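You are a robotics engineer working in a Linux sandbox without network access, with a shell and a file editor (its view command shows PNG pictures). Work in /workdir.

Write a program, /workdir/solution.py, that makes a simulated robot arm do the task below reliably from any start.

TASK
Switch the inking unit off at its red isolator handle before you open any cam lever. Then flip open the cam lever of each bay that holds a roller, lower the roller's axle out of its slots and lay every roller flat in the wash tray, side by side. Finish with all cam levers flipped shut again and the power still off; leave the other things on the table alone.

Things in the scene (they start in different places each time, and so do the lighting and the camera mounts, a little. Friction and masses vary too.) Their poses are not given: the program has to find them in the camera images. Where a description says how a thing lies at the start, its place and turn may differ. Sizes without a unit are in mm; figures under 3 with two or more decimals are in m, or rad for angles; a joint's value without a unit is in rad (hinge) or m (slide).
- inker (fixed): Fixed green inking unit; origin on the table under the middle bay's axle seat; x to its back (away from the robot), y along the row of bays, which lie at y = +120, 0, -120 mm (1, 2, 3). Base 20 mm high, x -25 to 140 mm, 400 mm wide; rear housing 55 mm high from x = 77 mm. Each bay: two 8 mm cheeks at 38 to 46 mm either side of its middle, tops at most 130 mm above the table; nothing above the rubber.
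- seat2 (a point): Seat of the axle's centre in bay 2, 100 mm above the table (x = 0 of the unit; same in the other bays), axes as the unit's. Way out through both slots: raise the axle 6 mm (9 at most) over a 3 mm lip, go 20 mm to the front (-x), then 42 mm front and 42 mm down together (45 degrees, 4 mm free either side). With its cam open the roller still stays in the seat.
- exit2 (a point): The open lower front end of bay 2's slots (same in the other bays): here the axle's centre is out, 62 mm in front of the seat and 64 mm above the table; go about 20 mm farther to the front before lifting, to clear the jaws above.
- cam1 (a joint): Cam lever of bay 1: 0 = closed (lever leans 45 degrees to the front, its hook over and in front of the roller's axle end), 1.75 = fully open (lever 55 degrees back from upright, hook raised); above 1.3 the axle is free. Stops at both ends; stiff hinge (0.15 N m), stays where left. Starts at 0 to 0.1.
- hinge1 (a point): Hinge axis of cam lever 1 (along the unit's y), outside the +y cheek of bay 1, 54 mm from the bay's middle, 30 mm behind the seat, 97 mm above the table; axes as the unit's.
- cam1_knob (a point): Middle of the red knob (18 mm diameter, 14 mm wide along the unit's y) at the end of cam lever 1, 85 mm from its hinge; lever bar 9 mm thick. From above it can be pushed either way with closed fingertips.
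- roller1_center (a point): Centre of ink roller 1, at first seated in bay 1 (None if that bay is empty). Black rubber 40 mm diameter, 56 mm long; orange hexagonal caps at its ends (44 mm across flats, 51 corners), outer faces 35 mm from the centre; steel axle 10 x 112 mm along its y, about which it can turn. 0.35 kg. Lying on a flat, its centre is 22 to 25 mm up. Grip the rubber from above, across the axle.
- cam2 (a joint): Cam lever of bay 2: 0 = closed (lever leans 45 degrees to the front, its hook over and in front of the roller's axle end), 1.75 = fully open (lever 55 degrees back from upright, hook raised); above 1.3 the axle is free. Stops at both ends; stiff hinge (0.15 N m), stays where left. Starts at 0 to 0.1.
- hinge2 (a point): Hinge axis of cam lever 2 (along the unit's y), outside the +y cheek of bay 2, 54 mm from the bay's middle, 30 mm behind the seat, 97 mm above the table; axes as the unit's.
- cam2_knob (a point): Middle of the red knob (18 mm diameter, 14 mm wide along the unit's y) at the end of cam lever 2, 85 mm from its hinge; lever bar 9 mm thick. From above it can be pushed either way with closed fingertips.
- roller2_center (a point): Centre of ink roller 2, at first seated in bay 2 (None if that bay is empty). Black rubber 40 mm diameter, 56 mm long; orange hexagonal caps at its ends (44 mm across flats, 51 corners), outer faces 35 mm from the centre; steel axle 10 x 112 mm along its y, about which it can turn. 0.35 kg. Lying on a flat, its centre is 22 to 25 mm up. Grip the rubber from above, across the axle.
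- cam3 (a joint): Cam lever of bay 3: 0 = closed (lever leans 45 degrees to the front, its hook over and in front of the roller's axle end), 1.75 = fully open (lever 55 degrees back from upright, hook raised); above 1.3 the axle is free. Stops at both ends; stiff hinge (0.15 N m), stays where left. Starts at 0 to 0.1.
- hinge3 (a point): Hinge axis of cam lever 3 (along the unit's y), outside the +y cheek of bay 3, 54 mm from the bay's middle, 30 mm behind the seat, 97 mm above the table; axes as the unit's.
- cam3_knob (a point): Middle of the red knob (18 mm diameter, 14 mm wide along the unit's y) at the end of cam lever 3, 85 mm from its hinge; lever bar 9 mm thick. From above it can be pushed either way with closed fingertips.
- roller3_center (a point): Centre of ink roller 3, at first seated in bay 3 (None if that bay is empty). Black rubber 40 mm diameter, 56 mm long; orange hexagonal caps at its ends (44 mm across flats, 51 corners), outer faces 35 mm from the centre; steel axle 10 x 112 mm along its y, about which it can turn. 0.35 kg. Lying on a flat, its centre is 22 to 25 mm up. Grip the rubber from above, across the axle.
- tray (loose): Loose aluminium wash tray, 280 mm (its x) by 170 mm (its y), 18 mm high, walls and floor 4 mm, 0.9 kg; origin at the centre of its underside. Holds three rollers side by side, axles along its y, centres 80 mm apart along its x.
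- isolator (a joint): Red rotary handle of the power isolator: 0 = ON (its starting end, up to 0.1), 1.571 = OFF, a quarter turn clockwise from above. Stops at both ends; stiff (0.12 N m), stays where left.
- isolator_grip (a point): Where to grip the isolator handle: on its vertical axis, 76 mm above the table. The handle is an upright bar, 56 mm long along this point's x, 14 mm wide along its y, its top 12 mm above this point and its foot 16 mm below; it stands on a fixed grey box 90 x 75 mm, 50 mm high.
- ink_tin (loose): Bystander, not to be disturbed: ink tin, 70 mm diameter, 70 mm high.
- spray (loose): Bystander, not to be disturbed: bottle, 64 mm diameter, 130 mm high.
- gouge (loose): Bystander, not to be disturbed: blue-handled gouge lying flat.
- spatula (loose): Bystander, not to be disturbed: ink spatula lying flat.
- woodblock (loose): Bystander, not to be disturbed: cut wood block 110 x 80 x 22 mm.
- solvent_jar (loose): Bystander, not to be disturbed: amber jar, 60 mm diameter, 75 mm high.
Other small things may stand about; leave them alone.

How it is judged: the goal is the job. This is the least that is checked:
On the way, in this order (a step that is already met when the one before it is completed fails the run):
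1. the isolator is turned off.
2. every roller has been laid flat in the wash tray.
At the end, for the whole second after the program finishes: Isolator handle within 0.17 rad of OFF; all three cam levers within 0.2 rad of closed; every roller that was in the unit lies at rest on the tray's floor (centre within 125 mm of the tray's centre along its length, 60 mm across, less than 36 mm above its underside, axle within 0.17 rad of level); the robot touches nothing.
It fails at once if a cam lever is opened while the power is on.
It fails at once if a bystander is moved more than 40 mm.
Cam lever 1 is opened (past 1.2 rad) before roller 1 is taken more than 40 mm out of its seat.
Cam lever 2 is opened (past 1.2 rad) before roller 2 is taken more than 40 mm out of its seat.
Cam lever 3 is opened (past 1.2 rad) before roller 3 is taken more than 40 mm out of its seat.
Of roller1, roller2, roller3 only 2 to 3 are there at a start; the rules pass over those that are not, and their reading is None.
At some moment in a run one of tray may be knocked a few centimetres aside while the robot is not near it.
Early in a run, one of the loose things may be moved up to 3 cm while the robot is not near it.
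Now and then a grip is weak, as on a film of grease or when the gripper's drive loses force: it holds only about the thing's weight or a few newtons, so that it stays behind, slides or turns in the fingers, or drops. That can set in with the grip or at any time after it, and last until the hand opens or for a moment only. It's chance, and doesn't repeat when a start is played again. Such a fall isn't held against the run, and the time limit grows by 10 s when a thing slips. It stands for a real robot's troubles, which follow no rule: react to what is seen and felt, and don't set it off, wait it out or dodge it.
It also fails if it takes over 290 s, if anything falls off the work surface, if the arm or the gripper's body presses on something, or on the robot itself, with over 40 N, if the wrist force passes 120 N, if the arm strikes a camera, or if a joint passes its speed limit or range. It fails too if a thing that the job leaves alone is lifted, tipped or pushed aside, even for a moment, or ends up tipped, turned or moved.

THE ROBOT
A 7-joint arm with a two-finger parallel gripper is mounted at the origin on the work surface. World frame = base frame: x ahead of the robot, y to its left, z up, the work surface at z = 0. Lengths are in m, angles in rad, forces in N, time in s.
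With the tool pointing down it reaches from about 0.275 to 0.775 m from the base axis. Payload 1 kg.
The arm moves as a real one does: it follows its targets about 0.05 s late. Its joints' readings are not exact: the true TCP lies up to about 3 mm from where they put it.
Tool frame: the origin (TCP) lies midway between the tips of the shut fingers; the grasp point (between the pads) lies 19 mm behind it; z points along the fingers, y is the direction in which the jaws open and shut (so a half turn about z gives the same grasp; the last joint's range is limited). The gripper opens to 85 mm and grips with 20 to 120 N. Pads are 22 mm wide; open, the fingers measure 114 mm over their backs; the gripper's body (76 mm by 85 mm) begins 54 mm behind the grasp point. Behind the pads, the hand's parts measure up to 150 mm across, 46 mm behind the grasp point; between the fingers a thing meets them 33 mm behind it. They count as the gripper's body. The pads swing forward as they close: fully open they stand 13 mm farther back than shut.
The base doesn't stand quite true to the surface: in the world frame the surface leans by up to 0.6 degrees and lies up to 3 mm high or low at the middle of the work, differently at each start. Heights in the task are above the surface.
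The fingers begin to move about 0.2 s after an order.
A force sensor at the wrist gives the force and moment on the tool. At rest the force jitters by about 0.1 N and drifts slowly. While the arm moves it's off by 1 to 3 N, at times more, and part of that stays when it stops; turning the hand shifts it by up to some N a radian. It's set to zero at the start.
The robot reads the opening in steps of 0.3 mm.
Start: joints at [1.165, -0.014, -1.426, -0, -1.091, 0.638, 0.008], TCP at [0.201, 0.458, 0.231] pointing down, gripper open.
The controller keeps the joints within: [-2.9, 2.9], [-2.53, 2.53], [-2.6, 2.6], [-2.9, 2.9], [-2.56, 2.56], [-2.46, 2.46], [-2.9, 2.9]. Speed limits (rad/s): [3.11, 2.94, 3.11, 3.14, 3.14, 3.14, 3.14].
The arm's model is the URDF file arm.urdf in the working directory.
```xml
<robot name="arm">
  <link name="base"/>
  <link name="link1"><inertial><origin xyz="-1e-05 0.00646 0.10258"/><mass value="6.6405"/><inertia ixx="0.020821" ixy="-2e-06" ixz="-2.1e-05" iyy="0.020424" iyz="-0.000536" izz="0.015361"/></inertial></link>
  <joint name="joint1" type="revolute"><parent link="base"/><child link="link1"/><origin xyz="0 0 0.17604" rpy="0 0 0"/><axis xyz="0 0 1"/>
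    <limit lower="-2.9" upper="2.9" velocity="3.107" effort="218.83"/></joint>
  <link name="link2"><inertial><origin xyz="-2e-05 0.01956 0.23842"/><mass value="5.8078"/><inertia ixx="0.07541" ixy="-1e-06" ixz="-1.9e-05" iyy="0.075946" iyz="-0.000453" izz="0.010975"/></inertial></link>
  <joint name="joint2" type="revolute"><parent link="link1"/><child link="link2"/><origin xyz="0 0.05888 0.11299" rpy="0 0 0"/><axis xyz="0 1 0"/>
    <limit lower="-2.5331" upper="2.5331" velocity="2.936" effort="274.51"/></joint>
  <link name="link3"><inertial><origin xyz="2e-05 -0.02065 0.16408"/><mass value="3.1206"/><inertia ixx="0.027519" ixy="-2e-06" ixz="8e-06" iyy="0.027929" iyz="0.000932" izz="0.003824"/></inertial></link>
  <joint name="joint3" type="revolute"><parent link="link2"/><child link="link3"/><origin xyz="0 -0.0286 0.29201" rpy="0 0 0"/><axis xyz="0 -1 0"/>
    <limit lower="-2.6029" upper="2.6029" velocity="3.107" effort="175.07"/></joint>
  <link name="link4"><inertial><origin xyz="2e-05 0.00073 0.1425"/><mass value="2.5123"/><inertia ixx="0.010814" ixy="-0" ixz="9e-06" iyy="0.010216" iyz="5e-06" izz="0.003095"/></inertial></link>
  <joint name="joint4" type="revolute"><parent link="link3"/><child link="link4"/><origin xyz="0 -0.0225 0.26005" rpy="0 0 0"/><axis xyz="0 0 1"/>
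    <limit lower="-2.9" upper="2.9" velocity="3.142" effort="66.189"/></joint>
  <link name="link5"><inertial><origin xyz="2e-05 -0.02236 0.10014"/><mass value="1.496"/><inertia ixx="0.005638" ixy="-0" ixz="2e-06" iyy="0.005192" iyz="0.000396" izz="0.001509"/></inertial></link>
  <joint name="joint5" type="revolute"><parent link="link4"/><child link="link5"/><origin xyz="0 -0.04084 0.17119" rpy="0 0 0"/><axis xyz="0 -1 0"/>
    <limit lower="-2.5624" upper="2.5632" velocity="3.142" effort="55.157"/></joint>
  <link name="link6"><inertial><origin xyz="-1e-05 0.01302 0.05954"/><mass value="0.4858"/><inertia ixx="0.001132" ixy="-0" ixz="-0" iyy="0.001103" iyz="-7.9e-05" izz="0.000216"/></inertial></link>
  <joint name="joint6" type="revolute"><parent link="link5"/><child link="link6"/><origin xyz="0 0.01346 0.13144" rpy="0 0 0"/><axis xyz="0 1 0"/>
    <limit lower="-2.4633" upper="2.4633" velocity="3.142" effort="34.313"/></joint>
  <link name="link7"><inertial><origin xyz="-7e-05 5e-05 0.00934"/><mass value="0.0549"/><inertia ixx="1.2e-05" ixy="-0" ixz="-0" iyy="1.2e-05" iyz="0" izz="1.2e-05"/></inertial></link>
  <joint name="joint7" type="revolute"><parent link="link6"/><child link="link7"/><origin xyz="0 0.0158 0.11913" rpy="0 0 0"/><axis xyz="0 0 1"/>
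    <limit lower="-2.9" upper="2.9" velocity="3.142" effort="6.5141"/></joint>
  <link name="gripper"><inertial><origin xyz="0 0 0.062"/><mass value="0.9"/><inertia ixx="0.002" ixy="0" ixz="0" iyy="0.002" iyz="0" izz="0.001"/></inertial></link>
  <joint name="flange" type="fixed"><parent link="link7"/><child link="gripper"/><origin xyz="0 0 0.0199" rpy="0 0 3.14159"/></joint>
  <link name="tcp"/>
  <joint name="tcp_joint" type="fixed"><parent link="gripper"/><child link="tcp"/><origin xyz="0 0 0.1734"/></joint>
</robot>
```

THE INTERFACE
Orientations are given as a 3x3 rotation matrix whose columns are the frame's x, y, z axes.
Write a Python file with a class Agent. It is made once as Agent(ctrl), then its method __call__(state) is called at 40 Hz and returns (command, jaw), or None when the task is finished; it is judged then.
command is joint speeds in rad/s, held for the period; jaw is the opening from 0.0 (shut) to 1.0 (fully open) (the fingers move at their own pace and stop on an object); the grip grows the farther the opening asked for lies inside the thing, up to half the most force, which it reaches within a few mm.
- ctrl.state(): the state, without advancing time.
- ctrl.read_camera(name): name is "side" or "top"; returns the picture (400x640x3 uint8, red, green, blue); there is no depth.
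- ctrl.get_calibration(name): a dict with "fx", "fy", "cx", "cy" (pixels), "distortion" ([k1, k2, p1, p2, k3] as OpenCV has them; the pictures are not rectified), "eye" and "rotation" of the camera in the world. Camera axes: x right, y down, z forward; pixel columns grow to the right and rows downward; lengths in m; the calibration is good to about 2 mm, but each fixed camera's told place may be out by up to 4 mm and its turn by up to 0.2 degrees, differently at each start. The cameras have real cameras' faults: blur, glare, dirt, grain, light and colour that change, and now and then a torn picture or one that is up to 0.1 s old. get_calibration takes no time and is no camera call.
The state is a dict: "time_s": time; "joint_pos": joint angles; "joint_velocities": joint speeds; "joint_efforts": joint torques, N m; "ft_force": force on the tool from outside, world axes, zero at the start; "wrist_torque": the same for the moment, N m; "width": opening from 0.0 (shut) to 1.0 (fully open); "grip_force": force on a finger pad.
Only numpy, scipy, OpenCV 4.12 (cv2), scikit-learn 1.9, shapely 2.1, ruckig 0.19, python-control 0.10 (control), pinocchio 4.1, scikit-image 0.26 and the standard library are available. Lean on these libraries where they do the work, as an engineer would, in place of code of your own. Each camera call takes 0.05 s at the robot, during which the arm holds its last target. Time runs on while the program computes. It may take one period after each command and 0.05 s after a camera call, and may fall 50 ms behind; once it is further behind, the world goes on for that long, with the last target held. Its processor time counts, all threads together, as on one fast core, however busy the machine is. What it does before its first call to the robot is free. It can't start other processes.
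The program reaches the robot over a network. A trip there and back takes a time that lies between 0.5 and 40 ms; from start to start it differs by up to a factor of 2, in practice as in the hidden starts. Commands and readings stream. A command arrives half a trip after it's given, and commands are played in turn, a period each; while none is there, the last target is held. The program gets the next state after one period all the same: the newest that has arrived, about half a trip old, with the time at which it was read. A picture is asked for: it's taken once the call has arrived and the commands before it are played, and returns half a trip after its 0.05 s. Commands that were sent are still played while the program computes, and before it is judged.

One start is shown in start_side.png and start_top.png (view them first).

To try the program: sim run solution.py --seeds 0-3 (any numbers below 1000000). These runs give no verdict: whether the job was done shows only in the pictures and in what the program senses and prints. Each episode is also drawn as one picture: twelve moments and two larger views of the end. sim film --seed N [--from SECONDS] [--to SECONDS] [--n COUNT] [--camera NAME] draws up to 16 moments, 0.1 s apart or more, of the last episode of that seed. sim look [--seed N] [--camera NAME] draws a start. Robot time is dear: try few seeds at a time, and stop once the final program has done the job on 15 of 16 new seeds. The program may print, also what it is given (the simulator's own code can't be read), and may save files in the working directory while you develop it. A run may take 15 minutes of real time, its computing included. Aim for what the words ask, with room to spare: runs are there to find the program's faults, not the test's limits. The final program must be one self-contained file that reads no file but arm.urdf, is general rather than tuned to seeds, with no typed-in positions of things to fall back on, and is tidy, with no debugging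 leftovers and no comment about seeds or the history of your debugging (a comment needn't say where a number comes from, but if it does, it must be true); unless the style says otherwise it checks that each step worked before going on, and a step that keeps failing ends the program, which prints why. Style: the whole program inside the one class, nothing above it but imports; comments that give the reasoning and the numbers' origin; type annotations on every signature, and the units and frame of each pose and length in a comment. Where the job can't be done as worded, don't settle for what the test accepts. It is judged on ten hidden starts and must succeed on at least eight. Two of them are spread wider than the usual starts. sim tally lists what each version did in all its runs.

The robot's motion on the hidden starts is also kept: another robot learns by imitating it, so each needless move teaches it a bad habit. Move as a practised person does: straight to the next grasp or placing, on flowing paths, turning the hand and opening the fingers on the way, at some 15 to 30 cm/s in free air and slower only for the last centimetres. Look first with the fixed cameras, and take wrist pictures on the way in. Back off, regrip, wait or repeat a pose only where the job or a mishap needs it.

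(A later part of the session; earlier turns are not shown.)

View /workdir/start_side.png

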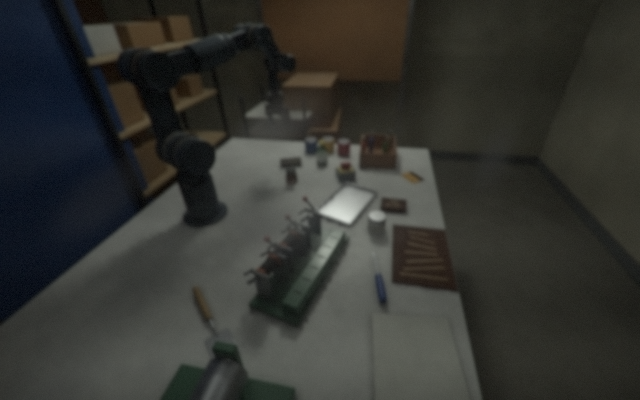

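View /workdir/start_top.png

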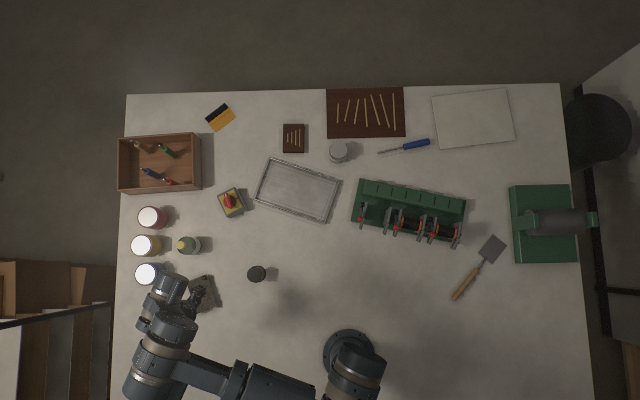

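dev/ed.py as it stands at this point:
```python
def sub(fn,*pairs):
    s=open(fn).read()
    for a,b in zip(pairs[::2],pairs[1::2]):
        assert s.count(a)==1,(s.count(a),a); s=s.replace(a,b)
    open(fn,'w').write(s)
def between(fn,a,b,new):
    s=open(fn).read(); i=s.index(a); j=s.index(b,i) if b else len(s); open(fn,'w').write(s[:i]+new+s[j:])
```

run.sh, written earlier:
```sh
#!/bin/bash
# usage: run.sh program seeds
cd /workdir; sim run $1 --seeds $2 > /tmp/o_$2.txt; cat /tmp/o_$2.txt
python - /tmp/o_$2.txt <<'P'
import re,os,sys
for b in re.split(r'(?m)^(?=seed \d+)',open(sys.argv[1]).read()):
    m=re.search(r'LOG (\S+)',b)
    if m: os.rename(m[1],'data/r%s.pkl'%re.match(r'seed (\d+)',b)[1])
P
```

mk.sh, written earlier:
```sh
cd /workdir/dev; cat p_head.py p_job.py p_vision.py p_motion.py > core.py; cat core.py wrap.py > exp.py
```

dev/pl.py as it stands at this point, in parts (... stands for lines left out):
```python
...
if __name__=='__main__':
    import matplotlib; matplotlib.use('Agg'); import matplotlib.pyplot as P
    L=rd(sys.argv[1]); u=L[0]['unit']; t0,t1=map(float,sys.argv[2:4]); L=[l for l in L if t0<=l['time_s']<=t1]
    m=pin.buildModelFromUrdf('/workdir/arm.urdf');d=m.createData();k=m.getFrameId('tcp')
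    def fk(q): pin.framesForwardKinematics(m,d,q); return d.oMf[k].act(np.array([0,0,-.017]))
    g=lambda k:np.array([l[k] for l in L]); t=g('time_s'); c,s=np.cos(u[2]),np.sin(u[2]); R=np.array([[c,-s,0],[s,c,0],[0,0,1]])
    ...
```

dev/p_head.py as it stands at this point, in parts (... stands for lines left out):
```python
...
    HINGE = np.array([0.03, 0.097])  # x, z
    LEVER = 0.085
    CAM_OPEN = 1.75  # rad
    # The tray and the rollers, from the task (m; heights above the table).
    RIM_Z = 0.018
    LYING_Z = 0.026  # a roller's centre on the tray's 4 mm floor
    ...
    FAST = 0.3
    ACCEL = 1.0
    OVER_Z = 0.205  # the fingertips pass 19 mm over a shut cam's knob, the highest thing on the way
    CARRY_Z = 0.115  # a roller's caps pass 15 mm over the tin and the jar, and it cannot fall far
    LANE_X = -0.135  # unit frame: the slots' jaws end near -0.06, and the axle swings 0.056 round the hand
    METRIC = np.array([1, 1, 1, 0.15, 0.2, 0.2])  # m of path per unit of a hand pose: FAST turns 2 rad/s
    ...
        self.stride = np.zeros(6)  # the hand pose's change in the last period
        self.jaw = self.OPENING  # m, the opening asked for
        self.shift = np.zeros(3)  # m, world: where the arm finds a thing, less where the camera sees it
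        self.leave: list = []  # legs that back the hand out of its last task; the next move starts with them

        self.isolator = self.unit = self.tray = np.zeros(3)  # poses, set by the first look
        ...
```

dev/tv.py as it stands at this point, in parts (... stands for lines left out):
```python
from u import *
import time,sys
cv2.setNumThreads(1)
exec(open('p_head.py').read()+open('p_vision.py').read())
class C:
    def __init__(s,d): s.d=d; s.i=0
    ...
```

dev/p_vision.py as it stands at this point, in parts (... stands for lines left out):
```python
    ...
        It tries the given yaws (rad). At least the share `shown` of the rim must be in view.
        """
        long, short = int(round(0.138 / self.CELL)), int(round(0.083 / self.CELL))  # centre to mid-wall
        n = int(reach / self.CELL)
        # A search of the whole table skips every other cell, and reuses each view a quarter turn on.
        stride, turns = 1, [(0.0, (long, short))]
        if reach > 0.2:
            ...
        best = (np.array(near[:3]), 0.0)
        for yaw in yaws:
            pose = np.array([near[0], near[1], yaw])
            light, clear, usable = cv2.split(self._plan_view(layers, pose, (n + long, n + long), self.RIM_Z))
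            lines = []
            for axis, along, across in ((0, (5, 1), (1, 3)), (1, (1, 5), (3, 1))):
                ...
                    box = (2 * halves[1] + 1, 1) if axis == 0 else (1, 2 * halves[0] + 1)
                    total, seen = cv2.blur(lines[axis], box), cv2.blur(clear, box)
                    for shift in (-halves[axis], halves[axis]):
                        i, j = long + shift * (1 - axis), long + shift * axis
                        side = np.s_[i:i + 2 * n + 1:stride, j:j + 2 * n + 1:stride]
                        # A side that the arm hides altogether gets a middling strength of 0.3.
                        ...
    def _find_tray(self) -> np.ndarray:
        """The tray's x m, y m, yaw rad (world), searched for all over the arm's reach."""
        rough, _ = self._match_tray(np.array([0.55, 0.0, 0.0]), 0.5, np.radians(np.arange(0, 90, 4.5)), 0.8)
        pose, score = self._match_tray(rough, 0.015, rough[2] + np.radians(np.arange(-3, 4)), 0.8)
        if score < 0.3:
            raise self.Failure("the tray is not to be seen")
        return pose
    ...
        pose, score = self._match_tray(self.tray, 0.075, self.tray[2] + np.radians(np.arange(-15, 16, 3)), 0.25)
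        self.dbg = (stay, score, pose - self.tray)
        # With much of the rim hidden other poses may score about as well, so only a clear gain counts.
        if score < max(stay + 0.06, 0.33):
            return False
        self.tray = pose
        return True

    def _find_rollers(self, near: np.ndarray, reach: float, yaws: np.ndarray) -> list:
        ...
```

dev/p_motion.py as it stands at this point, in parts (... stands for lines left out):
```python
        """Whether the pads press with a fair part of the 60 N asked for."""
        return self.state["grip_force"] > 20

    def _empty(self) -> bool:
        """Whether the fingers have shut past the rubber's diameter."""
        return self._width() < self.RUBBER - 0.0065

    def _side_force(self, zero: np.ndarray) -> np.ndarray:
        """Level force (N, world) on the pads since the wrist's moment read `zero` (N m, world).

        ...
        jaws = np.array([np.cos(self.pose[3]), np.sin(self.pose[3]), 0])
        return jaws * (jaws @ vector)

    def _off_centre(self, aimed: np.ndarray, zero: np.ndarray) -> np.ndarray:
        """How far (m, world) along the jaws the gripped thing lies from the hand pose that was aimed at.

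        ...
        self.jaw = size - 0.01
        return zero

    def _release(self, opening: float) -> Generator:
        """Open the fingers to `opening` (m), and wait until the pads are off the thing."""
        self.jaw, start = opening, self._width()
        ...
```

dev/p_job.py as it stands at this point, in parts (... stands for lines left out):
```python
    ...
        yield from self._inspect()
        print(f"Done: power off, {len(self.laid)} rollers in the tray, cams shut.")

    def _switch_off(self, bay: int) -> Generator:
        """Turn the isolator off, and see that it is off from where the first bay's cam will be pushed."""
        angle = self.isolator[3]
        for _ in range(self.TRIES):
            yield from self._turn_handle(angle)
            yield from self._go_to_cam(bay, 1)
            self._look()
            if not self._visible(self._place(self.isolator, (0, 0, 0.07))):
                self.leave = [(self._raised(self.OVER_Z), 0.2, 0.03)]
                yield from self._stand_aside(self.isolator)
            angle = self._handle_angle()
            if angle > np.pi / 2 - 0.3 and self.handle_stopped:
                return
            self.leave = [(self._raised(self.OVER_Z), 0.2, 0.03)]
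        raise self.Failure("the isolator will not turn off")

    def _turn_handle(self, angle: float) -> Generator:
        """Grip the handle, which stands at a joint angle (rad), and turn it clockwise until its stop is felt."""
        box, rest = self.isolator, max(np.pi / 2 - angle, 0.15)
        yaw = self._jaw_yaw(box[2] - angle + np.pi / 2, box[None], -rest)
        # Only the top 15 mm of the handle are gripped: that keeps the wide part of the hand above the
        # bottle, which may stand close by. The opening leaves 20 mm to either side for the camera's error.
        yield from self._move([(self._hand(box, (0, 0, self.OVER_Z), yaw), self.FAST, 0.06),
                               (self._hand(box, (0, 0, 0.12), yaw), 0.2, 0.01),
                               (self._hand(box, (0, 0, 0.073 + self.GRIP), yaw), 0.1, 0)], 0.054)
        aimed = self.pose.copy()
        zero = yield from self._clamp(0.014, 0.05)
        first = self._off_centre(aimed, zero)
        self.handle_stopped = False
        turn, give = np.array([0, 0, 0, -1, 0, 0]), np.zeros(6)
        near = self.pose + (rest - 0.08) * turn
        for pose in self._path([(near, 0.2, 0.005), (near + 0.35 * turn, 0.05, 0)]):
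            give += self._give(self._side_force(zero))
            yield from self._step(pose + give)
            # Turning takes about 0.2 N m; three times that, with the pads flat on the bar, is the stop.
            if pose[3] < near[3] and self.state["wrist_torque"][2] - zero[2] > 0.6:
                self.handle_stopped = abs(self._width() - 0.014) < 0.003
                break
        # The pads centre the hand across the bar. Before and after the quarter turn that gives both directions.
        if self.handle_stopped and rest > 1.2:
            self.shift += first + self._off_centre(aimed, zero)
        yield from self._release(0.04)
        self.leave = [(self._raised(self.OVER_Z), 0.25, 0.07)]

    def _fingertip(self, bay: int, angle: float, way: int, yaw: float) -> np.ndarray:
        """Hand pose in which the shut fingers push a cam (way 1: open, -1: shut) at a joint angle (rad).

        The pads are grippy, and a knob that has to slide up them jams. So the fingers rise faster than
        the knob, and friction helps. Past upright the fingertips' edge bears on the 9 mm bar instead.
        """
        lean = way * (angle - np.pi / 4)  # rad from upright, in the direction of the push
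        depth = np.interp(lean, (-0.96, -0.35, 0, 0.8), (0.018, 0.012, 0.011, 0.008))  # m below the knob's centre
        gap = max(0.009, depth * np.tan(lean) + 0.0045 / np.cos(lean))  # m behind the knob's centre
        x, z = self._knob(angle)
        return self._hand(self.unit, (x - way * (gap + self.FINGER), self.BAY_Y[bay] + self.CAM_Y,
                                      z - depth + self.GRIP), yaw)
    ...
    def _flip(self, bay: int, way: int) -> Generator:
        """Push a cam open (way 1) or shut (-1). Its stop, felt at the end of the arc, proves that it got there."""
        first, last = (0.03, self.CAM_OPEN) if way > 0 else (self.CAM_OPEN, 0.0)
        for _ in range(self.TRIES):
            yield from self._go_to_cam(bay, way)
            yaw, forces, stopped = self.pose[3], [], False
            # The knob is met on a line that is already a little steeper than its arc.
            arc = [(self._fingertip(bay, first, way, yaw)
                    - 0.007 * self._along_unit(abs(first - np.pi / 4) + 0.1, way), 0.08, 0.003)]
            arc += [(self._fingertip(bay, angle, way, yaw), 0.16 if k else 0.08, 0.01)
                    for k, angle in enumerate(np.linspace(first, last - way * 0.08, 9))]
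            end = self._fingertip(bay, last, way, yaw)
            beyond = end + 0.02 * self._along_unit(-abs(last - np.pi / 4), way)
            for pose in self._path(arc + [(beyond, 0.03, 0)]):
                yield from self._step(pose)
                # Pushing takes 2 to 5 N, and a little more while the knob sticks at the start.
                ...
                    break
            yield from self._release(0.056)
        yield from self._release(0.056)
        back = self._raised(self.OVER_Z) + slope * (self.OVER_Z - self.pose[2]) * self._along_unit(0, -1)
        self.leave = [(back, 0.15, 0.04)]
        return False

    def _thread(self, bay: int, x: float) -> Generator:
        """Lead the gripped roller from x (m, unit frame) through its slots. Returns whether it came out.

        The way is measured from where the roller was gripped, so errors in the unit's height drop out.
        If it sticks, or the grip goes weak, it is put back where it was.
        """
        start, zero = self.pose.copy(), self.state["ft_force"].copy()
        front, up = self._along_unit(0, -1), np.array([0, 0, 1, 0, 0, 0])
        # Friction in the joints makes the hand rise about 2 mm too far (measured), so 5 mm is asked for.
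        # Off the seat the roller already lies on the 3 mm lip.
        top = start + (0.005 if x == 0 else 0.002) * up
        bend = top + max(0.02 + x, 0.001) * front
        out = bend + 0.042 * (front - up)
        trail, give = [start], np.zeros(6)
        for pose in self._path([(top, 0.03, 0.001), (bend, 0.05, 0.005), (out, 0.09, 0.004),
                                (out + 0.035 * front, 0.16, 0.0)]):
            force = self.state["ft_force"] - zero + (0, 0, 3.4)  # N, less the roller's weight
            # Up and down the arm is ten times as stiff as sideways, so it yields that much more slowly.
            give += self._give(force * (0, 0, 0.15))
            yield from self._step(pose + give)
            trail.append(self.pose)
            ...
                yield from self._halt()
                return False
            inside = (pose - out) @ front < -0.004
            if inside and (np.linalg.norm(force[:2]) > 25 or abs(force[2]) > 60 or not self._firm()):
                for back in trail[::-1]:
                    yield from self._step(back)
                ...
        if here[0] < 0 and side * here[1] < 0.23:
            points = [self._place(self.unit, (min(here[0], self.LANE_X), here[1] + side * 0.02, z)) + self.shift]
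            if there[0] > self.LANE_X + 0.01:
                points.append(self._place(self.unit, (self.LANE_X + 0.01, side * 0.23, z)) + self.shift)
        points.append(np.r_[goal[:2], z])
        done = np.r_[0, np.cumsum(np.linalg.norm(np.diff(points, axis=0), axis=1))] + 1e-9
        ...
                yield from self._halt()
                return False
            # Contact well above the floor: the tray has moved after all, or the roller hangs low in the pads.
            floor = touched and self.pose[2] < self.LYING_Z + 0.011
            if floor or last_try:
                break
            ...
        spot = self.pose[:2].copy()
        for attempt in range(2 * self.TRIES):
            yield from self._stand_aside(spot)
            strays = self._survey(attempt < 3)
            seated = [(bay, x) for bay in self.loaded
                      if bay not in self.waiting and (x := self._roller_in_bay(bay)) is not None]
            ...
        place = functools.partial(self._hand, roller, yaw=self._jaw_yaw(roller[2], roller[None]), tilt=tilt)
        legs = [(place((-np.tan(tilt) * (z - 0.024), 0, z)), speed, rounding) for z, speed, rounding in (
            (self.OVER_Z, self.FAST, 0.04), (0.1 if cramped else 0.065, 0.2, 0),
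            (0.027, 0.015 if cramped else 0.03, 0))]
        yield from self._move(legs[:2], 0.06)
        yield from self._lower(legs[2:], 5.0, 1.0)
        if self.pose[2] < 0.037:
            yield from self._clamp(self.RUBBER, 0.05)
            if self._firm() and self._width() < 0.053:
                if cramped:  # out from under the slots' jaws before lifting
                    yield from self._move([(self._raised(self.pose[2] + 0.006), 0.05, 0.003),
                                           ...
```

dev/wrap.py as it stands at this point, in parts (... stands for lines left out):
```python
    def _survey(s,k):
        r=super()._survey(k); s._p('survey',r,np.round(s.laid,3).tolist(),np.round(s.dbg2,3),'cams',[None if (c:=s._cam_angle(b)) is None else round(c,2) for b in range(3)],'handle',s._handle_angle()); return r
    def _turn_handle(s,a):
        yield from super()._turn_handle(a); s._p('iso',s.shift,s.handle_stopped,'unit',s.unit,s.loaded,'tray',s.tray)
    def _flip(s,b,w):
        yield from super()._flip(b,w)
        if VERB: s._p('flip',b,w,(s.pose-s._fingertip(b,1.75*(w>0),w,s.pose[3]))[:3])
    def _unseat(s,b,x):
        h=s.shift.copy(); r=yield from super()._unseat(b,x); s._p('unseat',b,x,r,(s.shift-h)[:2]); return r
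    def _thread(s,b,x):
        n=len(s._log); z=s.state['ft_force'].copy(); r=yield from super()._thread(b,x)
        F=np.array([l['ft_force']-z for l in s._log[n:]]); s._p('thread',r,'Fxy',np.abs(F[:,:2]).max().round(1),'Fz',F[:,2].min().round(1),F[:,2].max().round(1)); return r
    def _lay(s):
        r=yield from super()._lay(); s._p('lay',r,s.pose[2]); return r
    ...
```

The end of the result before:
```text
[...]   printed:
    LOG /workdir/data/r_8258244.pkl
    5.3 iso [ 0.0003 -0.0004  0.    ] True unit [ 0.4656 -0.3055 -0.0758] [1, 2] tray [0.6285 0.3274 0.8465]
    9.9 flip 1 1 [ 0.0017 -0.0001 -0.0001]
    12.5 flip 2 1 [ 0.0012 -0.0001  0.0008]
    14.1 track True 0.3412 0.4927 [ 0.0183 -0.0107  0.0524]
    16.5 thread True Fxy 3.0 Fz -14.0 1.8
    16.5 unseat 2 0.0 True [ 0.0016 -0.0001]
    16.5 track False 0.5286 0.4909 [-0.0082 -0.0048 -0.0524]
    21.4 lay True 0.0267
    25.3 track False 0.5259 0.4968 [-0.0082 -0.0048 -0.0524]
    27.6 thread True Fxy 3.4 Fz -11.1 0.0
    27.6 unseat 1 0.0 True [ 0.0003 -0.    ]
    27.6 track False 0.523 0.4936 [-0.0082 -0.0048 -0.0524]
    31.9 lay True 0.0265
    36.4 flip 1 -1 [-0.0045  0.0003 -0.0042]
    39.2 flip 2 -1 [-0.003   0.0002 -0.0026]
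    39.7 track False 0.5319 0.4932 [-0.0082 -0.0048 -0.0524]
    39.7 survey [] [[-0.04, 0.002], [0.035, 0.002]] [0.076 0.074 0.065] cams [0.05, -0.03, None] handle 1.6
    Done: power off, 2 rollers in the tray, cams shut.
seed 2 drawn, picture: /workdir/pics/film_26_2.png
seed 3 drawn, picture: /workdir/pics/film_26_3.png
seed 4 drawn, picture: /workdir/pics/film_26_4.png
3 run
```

```bash
cd /workdir/dev; cat > sl.py <<'E'
from pl import *
import matplotlib; matplotlib.use('Agg'); import matplotlib.pyplot as P
m=pin.buildModelFromUrdf('/workdir/arm.urdf');d=m.createData();k=m.getFrameId('tcp')
def fk(q): pin.framesForwardKinematics(m,d,q); return d.oMf[k].act(np.array([0,0,-.017]))
f,a=P.subplots(3,figsize=(14,14),height_ratios=[3,1,1],sharex=True)
for n in sys.argv[1:]:
    L=rd(n); u=L[0]['unit']; c,s=np.cos(u[2]),np.sin(u[2]); R=np.array([[c,-s,0],[s,c,0],[0,0,1]])
    I=np.array([i for i,l in enumerate(L) if l['ph'].endswith('_thread')])
    for seg in np.split(I,np.where(np.diff(I)>1)[0]+1):
        X=np.array([fk(L[i]['joint_pos']) for i in seg])@R*1e3; X-=X[0]; F=np.array([L[i]['ft_force'] for i in seg])@R; F-=F[0]
        a[0].plot(X[:,0],X[:,2],'.-',label=n); a[1].plot(X[:,0],F[:,2]); a[2].plot(X[:,0],F[:,0])
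a[0].plot([0,0,-20,-62],[0,6,6,-36],'k'); a[0].legend(); [x.grid() for x in a]; a[0].set_xlim(-70,5); P.tight_layout(); P.savefig('/tmp/p2.png',dpi=80)
E
python sl.py 2 3 4; python pl.py 3 14 27
```

View /tmp/p2.png

View /tmp/p.png

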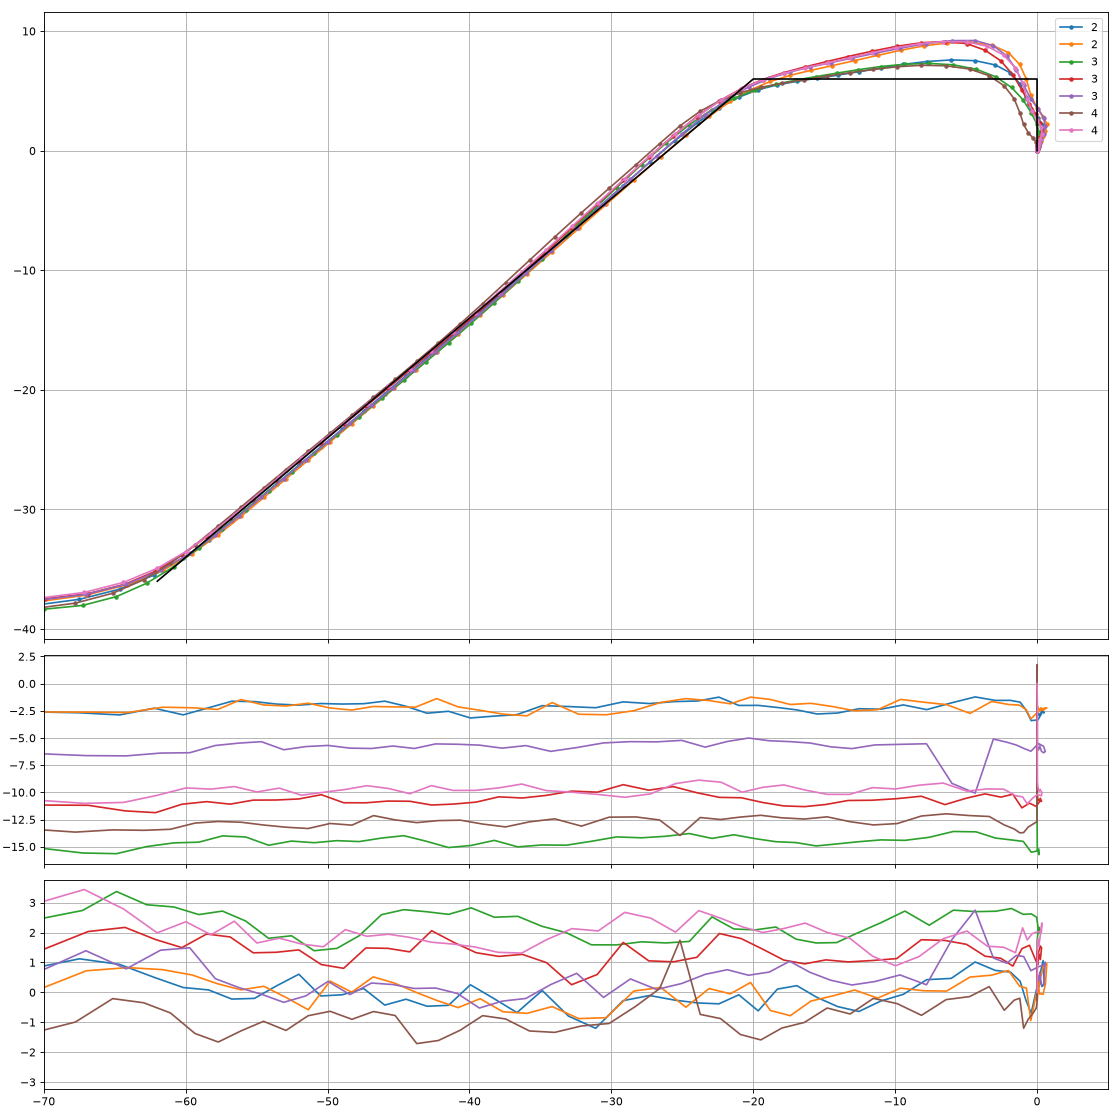

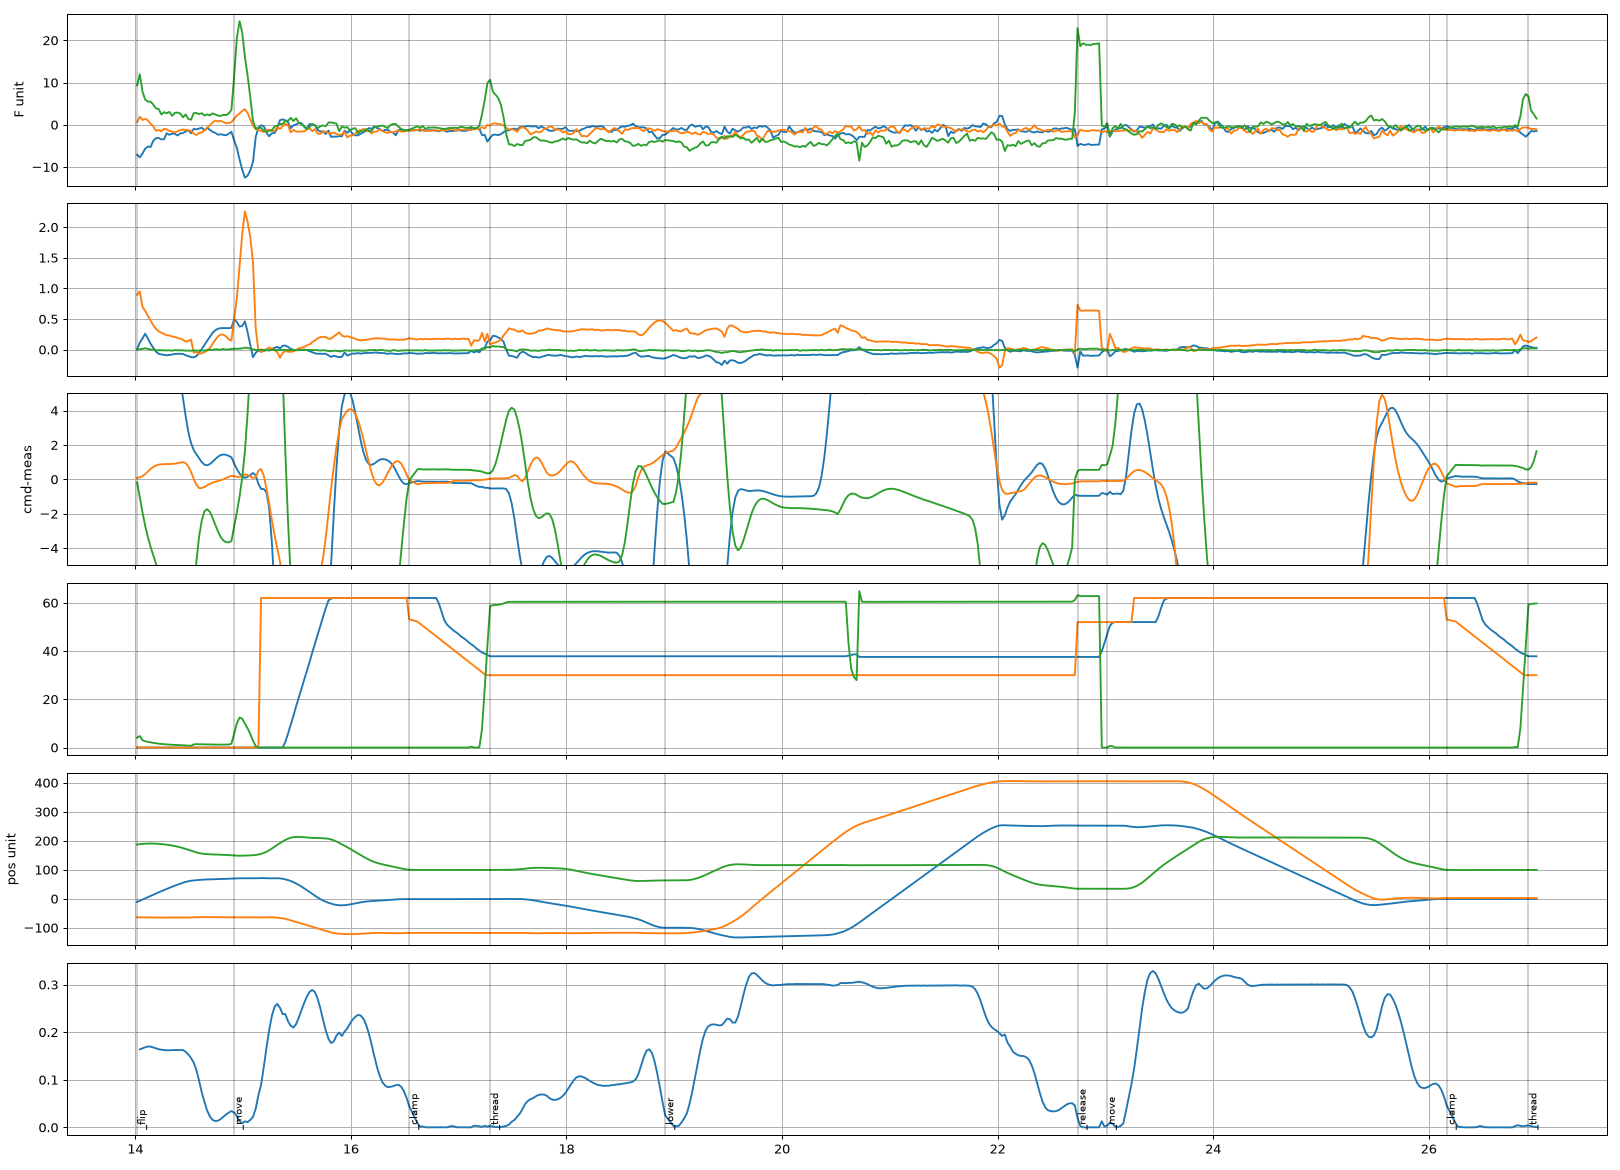

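```bash
cd /workdir/dev; python - <<'E'
from ed import *
sub('p_head.py',"CARRY_Z = 0.115  # a roller's caps pass 15 mm over the tin and the jar, and it cannot fall far","CARRY_Z = 0.125  # a roller's caps pass 25 mm over the jar and the tin, and it cannot fall far",
"        self.leave: list","        self.zero = self.state  # the readings from just before the fingers last closed on something\n        self.leave: list")
sub('p_vision.py',"(n + long, n + long), self.RIM_Z","(n + edge, n + edge), self.RIM_Z","i, j = long + shift * (1 - axis), long + shift * axis","i, j = edge + shift * (1 - axis), edge + shift * axis",
"        n = int(reach / self.CELL)\n        # A search","        n, edge = int(reach / self.CELL), long + 3  # the view reaches past the rim by the filters' width\n        # A search",
"""        pose, score = self._match_tray(rough, 0.015, rough[2] + np.radians(np.arange(-3, 4)), 0.8)
""","""        pose, score = self._match_tray(rough, 0.015, rough[2] + np.radians(np.arange(-3, 4)), 0.8)
""",
"        self.tray = pose\n        return True","        self.tray, _ = self._match_tray(pose, 0.007, pose[2] + np.radians(np.arange(-2, 3)), 0.0)\n        return True","stay + 0.06","stay + 0.04")
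between('p_motion.py',"    def _side_force","    def _give",'''    def _side_force(self) -> np.ndarray:
        """Level force (N, world) on the pads since they began to close.

        It is taken from the moment, which unlike the force reading does not shift as the hand turns.
        """
        fingers = self._tool(self.q).rotation[:, 2]
        return np.cross(self.state["wrist_torque"] - self.zero["wrist_torque"], fingers) / self.SENSOR * (1, 1, 0)

''')
between('p_motion.py',"    def _off_centre","    def _release",'''    def _calibrate(self, seen: np.ndarray) -> None:
        """Correct self.shift along the jaws, which are centred on a fixed thing seen at a point (m, world).

        What force is left bends the fingers by a further 1 mm per 15 N (measured).
        """
        self.shift += self._across(self._grip_point() + self._side_force() / 15000 - seen - self.shift)

    def _clamp(self, size: float, play: float, pace: float) -> Generator:
        """Close on a thing `size` (m) wide, yielding along the jaws until both pads press alike.

        It may lie `play` (m) off centre; the fingers cover that stretch at `pace` (m/s).
        """
        self.jaw, since_shut = min(self.jaw, size + 2 * play), 0.0
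        for tick in range(round(2.5 / self.DT)):
            if tick < 6:  # the arm comes to rest while the fingers are still to start
                self.zero = self.state
            self.jaw = max(self.jaw - pace * self.DT, size - 0.01)
            since_shut += self.DT * (self.jaw == size - 0.01)
            force = self._across(self._side_force())
            yield from self._step(self.pose + self._give(force))
            if (self.state["grip_force"] > 45 or since_shut > 0.3) and np.linalg.norm(force) < 4:
                break
        self.jaw = size - 0.01

''')
between('p_job.py',"    def _switch_off","    def _fingertip",'''    def _switch_off(self, bay: int) -> Generator:
        """Turn the isolator off, and see that it is off from where the first bay's cam will be pushed."""
        angle = self.isolator[3]
        for _ in range(self.TRIES):
            stopped = yield from self._turn_handle(angle)
            if stopped:
                yield from self._go_to_cam(bay, 1)
                self._look()
            if not (stopped and self._visible(self._place(self.isolator, (0, 0, 0.07)))):
                self.leave = [(self._raised(self.OVER_Z), 0.2, 0.03)]
                yield from self._stand_aside(self.isolator)
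            angle = self._handle_angle()
            if stopped and angle > np.pi / 2 - 0.3:  # the picture is good to about 0.1 rad, the stop is exact
                return
            self.leave = [(self._raised(self.OVER_Z), 0.2, 0.03)]
        raise self.Failure("the isolator will not turn off")

    def _turn_handle(self, angle: float) -> Generator:
        """Grip the handle, at a joint angle (rad), and turn it clockwise. Returns whether its stop was felt."""
        box, rest = self.isolator, max(np.pi / 2 - angle, 0.1)
        axis = self._place(box, (0, 0, 0))
        yaw = self._jaw_yaw(box[2] - angle + np.pi / 2, box[None], -rest)
        # Only the top 15 mm of the handle are gripped: that keeps the wide part of the hand above the
        # bottle, which may stand close by. The opening leaves 20 mm to either side for the camera's error.
        yield from self._move([(self._hand(box, (0, 0, self.OVER_Z), yaw), self.FAST, 0.06),
                               (self._hand(box, (0, 0, 0.12), yaw), 0.2, 0.01),
                               (self._hand(box, (0, 0, 0.073 + self.GRIP), yaw), 0.1, 0)], 0.054)
        stopped, slow = False, yaw - rest + 0.08  # the yaw (rad) from which the stop is felt for
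        for _ in range(self.TRIES):
            yield from self._clamp(self.HANDLE, 0.014, 0.05)
            if self._holds(self.HANDLE):
                # The pads centre the hand across the bar; before and after the turn that gives both directions.
                self._calibrate(axis)
                legs = [(np.r_[self.pose[:3], min(to, self.pose[3] - 0.01), 0, 0], speed, 0.005)
                        for to, speed in ((slow, 0.2), (slow - 0.35, 0.05))]
                give = np.zeros(6)
                for pose in self._path(legs):
                    give += self._give(self._side_force())
                    yield from self._step(pose + give)
                    if not self._holds(self.HANDLE):
                        break
                    # Turning takes about 0.2 N m (measured); three times that is the stop.
                    if pose[3] < slow and self.state["wrist_torque"][2] - self.zero["wrist_torque"][2] > 0.6:
                        self._calibrate(axis)
                        stopped = True
                        break
            slipped = not self._holds(self.HANDLE)
            yield from self._release(0.04)
            if stopped or not slipped:
                break
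        self.leave = [(self._raised(self.OVER_Z), 0.25, 0.07)]
        return stopped

''')
sub('p_head.py',"    # The tray and the rollers","    HANDLE = 0.014  # m, the width of the isolator's bar\n    # The tray and the rollers")
between('p_motion.py',"    def _firm","    def _empty",'''    def _holds(self, size: float, slack: float = 0.005) -> bool:
        """Whether the pads press with a fair part of the 60 N asked for, `size` (m) apart, give or take slack (m)."""
        return self.state["grip_force"] > 20 and abs(self._width() - size) < slack

''')
between('p_job.py',"        for _ in range(self.TRIES):\n            aimed","        back = self._raised",'''        for _ in range(self.TRIES):
            yield from self._clamp(self.RUBBER, 0.007, 0.035)
            if self._holds(self.RUBBER):
                if x == 0:
                    self._calibrate(self._place(self.unit, (0, y, self.SEAT_Z)))
                if (yield from self._thread(x)):
                    return True
            gone = self._empty()
            yield from self._release(0.056)
            if gone:
                break
''')
sub('p_job.py',"def _thread(self, bay: int, x: float)","def _thread(self, x: float)",
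'''        start, zero = self.pose.copy(), self.state["ft_force"].copy()
''','''        start = self.pose.copy()
''',
'''        # Friction in the joints makes the hand rise about 2 mm too far (measured), so 5 mm is asked for.
        # Off the seat the roller already lies on the 3 mm lip.
        top = start + (0.005 if x == 0 else 0.002) * up
        bend = top + max(0.02 + x, 0.001) * front
''','''        # Friction in the joints makes the hand rise 2 to 4 mm too far at first (measured), so only 4 of
        # the 6 mm are asked for at once. Off the seat the roller already lies on the 3 mm lip.
        top = start + (0.004 if x == 0 else 0.001) * up
        bend = top + max(0.02 + x, 0.001) * front + 0.001 * up
''',
'self.state["ft_force"] - zero + (0, 0, 3.4)','self.state["ft_force"] - self.zero["ft_force"] + (0, 0, 3.4)',
"self._give(force * (0, 0, 0.15))","self._give(force * (0, 0, 0.1))",
"or not self._firm()):","or not self._holds(self.RUBBER)):",
"""            yield from self._clamp(self.RUBBER, 0.05)
            if self._firm() and self._width() < 0.053:""","""            yield from self._clamp(self.RUBBER, 0.01, 0.05)
            if self._holds(0.044, 0.009):  # by the rubber, or by a cap""",
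"if self.pose[2] < 0.037:","if self.pose[2] < 0.04:","(0.027, 0.015 if","(0.023, 0.015 if","self._survey(attempt < 3)","self._survey(attempt == 0)",
"self.LYING_Z + 0.011","self.LYING_Z + 0.012","side * 0.23, z)","side * 0.245, z)")
sub('wrap.py',"yield from super()._turn_handle(a); s._p('iso',s.shift,s.handle_stopped,'unit',s.unit,s.loaded,'tray',s.tray)","r=yield from super()._turn_handle(a); s._p('iso',s.shift,r,'unit',s.unit,s.loaded,'tray',s.tray); return r",
"def _thread(s,b,x):","def _thread(s,x):","_thread(b,x)","_thread(x)","z=s.state['ft_force'].copy();","z=s.zero['ft_force'].copy();","s._log[n:]]","s._log[n+8:] or s._log[n:]]")
E
cat > inj.py <<'E'
VERB=0
_B2=Agent
class Agent(_B2):
    n=0; until=-1; done=set()
    def _unseat(s,b,x):
        s.n+=1; return (yield from super()._unseat(b,x))
    def __call__(s,st):
        r=super().__call__(st)
        if r is None: return r
        ph=s._log[-1]['ph']; x,y=s._local(s.unit,s.pose[:3]-s.shift); k=3-len(s.waiting)-(3-len(s.loaded))
        if k not in s.done and 1<=k<=len(PLAN) and '_recover' not in ph and ('_thread' in ph or '_lay' in ph):
            w=PLAN[k-1]; tl=np.abs(s._local(s.tray,s.pose))
            if (w=='slope' and x<-0.035) or (w=='exit' and x<-0.058) or (w=='lane' and x<-.12 and s.pose[2]>.11) or (w=='rim' and tl[0]<.19 and tl[1]<.135) or (w=='seat') or (w=='above' and tl[0]<.12 and tl[1]<.04):
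                s.done.add(k); s.until=st['time_s']+.5; s._p('INJECT',w)
        return (r[0],0.0415/.085) if st['time_s']<s.until else r
E
sh mk.sh; (cat exp.py inj.py; echo "PLAN=['exit','lane','rim']") > inj1.py; (cat exp.py inj.py; echo "PLAN=['seat','slope','above']") > inj2.py; ./run.sh dev/inj1.py 5 & ./run.sh dev/inj2.py 6; wait
```

```text
seed 6: ran (58.76 s, 0.12 s of it while the program computed)
  peaks (forces smoothed over 0.04 s; joint_speed as a share of its limit): {'wrist_N': 74.89, 'joint_speed': 0.41}
  printed:
    LOG /workdir/data/r_8019457.pkl
    4.8 iso [ 0.0005 -0.0001  0.    ] True unit [ 0.5479 -0.1833  0.1026] [0, 1, 2] tray [0.6103 0.2243 0.2356]
    15.4 track True 0.2253 0.5178 [-0.0004  0.04    0.    ]
    16.2 INJECT seat
    16.6 thread False Fxy 0.8 Fz -4.5 1.4
    19.2 thread True Fxy 6.0 Fz -5.0 4.5
    19.2 unseat 2 0.0 True [0.0006 0.0001]
    23.6 lay True 0.0284
    28.3 INJECT slope
    29.6 thread False Fxy 18.2 Fz -3.8 32.6
    32.2 thread True Fxy 8.1 Fz -4.5 11.6
    32.2 unseat 1 0.0 True [0.0011 0.0001]
    35.8 lay True 0.0303
    40.9 thread True Fxy 1.7 Fz -4.2 -2.2
    40.9 unseat 0 0.0 True [0. 0.]
    42.4 INJECT above
    45.6 lay False 0.2043
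    46.8 survey [] [[0.075, 0.005], [-0.006, 0.005], [-0.093, 0.017]] [0.123 0.117 0.117 0.109 0.1   0.078] cams [1.8, 1.77, 1.77] handle 1.6
    57.4 survey [] [[-0.091, 0.017], [-0.006, 0.005], [0.081, 0.005]] [0.118 0.117 0.112 0.107 0.076] cams [-0.0, 0.02, None] handle 1.6
    Done: power off, 3 rollers in the tray, cams shut.
seed 6 drawn, picture: /workdir/pics/film_27_6.png
1 run
seed 5: ran (90.08 s, 0.14 s of it while the program computed)
  peaks (forces smoothed over 0.04 s; joint_speed as a share of its limit): {'wrist_N': 70.74, 'joint_speed': 0.58}
  printed:
    LOG /workdir/data/r_9318695.pkl
    5.7 iso [-0.0018 -0.0015  0.    ] True unit [ 0.5582 -0.2743 -0.0305] [0, 1, 2] tray [0.607  0.1549 0.0611]
    18.8 thread False Fxy 2.2 Fz -3.7 2.9
    20.9 INJECT exit
    21.4 thread True Fxy 1.9 Fz -4.6 1.2
    21.4 unseat 2 0.0 True [ 0.0004 -0.    ]
    21.9 lay False 0.1042
    23.9 track True 0.1111 0.513 [ 0.0612 -0.0173  0.    ]
    23.9 survey [array([ 0.49724472, -0.39431451,  0.04363323])] [] [0.117 0.114 0.094] cams [1.82, 1.77, 1.72] handle 1.6
    33.2 pick True [-0.0572 -0.1219] 0.031
    37.3 lay True 0.0355
    42.7 thread True Fxy 1.8 Fz -6.5 -3.3
    42.7 unseat 1 0.0 True [ 0.0006 -0.    ]
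    43.2 INJECT lane
    44.2 lay False 0.125
    45.7 survey [array([ 0.46176464, -0.20067783,  0.04363323])] [[0.07, 0.004]] [0.115 0.112 0.086] cams [1.82, 1.77, 1.72] handle 1.6
    53.9 pick True [-0.0986  0.0706] 0.031
    57.2 lay True 0.0338
    62.2 thread True Fxy 1.6 Fz -4.9 -2.4
    62.2 unseat 0 0.0 True [ 0.0005 -0.    ]
    63.3 INJECT rim
    64.3 lay False 0.0675
    66.4 survey [array([0.60006433, 0.11316226, 1.78896248]), array([0.67897954, 0.13705973, 0.39269908])] [[0.073, 0.004]] [0.116 0.104 0.092] cams [1.82, 1.77, 1.72] handle 1.6
    71.3 pick True [0.0301 0.3885] 0.023
    78.5 lay False 0.062
    80.8 survey [] [[0.073, 0.004], [-0.019, -0.021]] [0.102 0.097] cams [1.82, 1.77, 1.72] handle 1.6
    82.1 survey [] [[0.073, 0.004], [-0.019, -0.021]] [0.102 0.097] cams [1.82, 1.77, 1.72] handle 1.6
    83.4 survey [] [[0.073, 0.004], [-0.019, -0.021]] [0.102 0.098] cams [1.82, 1.77, 1.72] handle 1.6
    84.7 survey [] [[0.073, 0.004], [-0.019, -0.021]] [0.1   0.097] cams [1.82, 1.77, 1.72] handle 1.6
    86.0 survey [] [[0.073, 0.004], [-0.019, -0.021]] [0.102 0.097] cams [1.82, 1.77, 1.72] handle 1.6
    87.3 survey [] [[0.073, 0.004], [-0.019, -0.021]] [0.102 0.096] cams [1.82, 1.77, 1.72] handle 1.6
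    88.6 survey [] [[0.073, 0.004], [-0.019, -0.021]] [0.103 0.098] cams [1.82, 1.77, 1.72] handle 1.6
    Giving up: a roller slipped from the hand and could not be brought to the tray.
seed 5 drawn, picture: /workdir/pics/film_28_5.png
1 run
```

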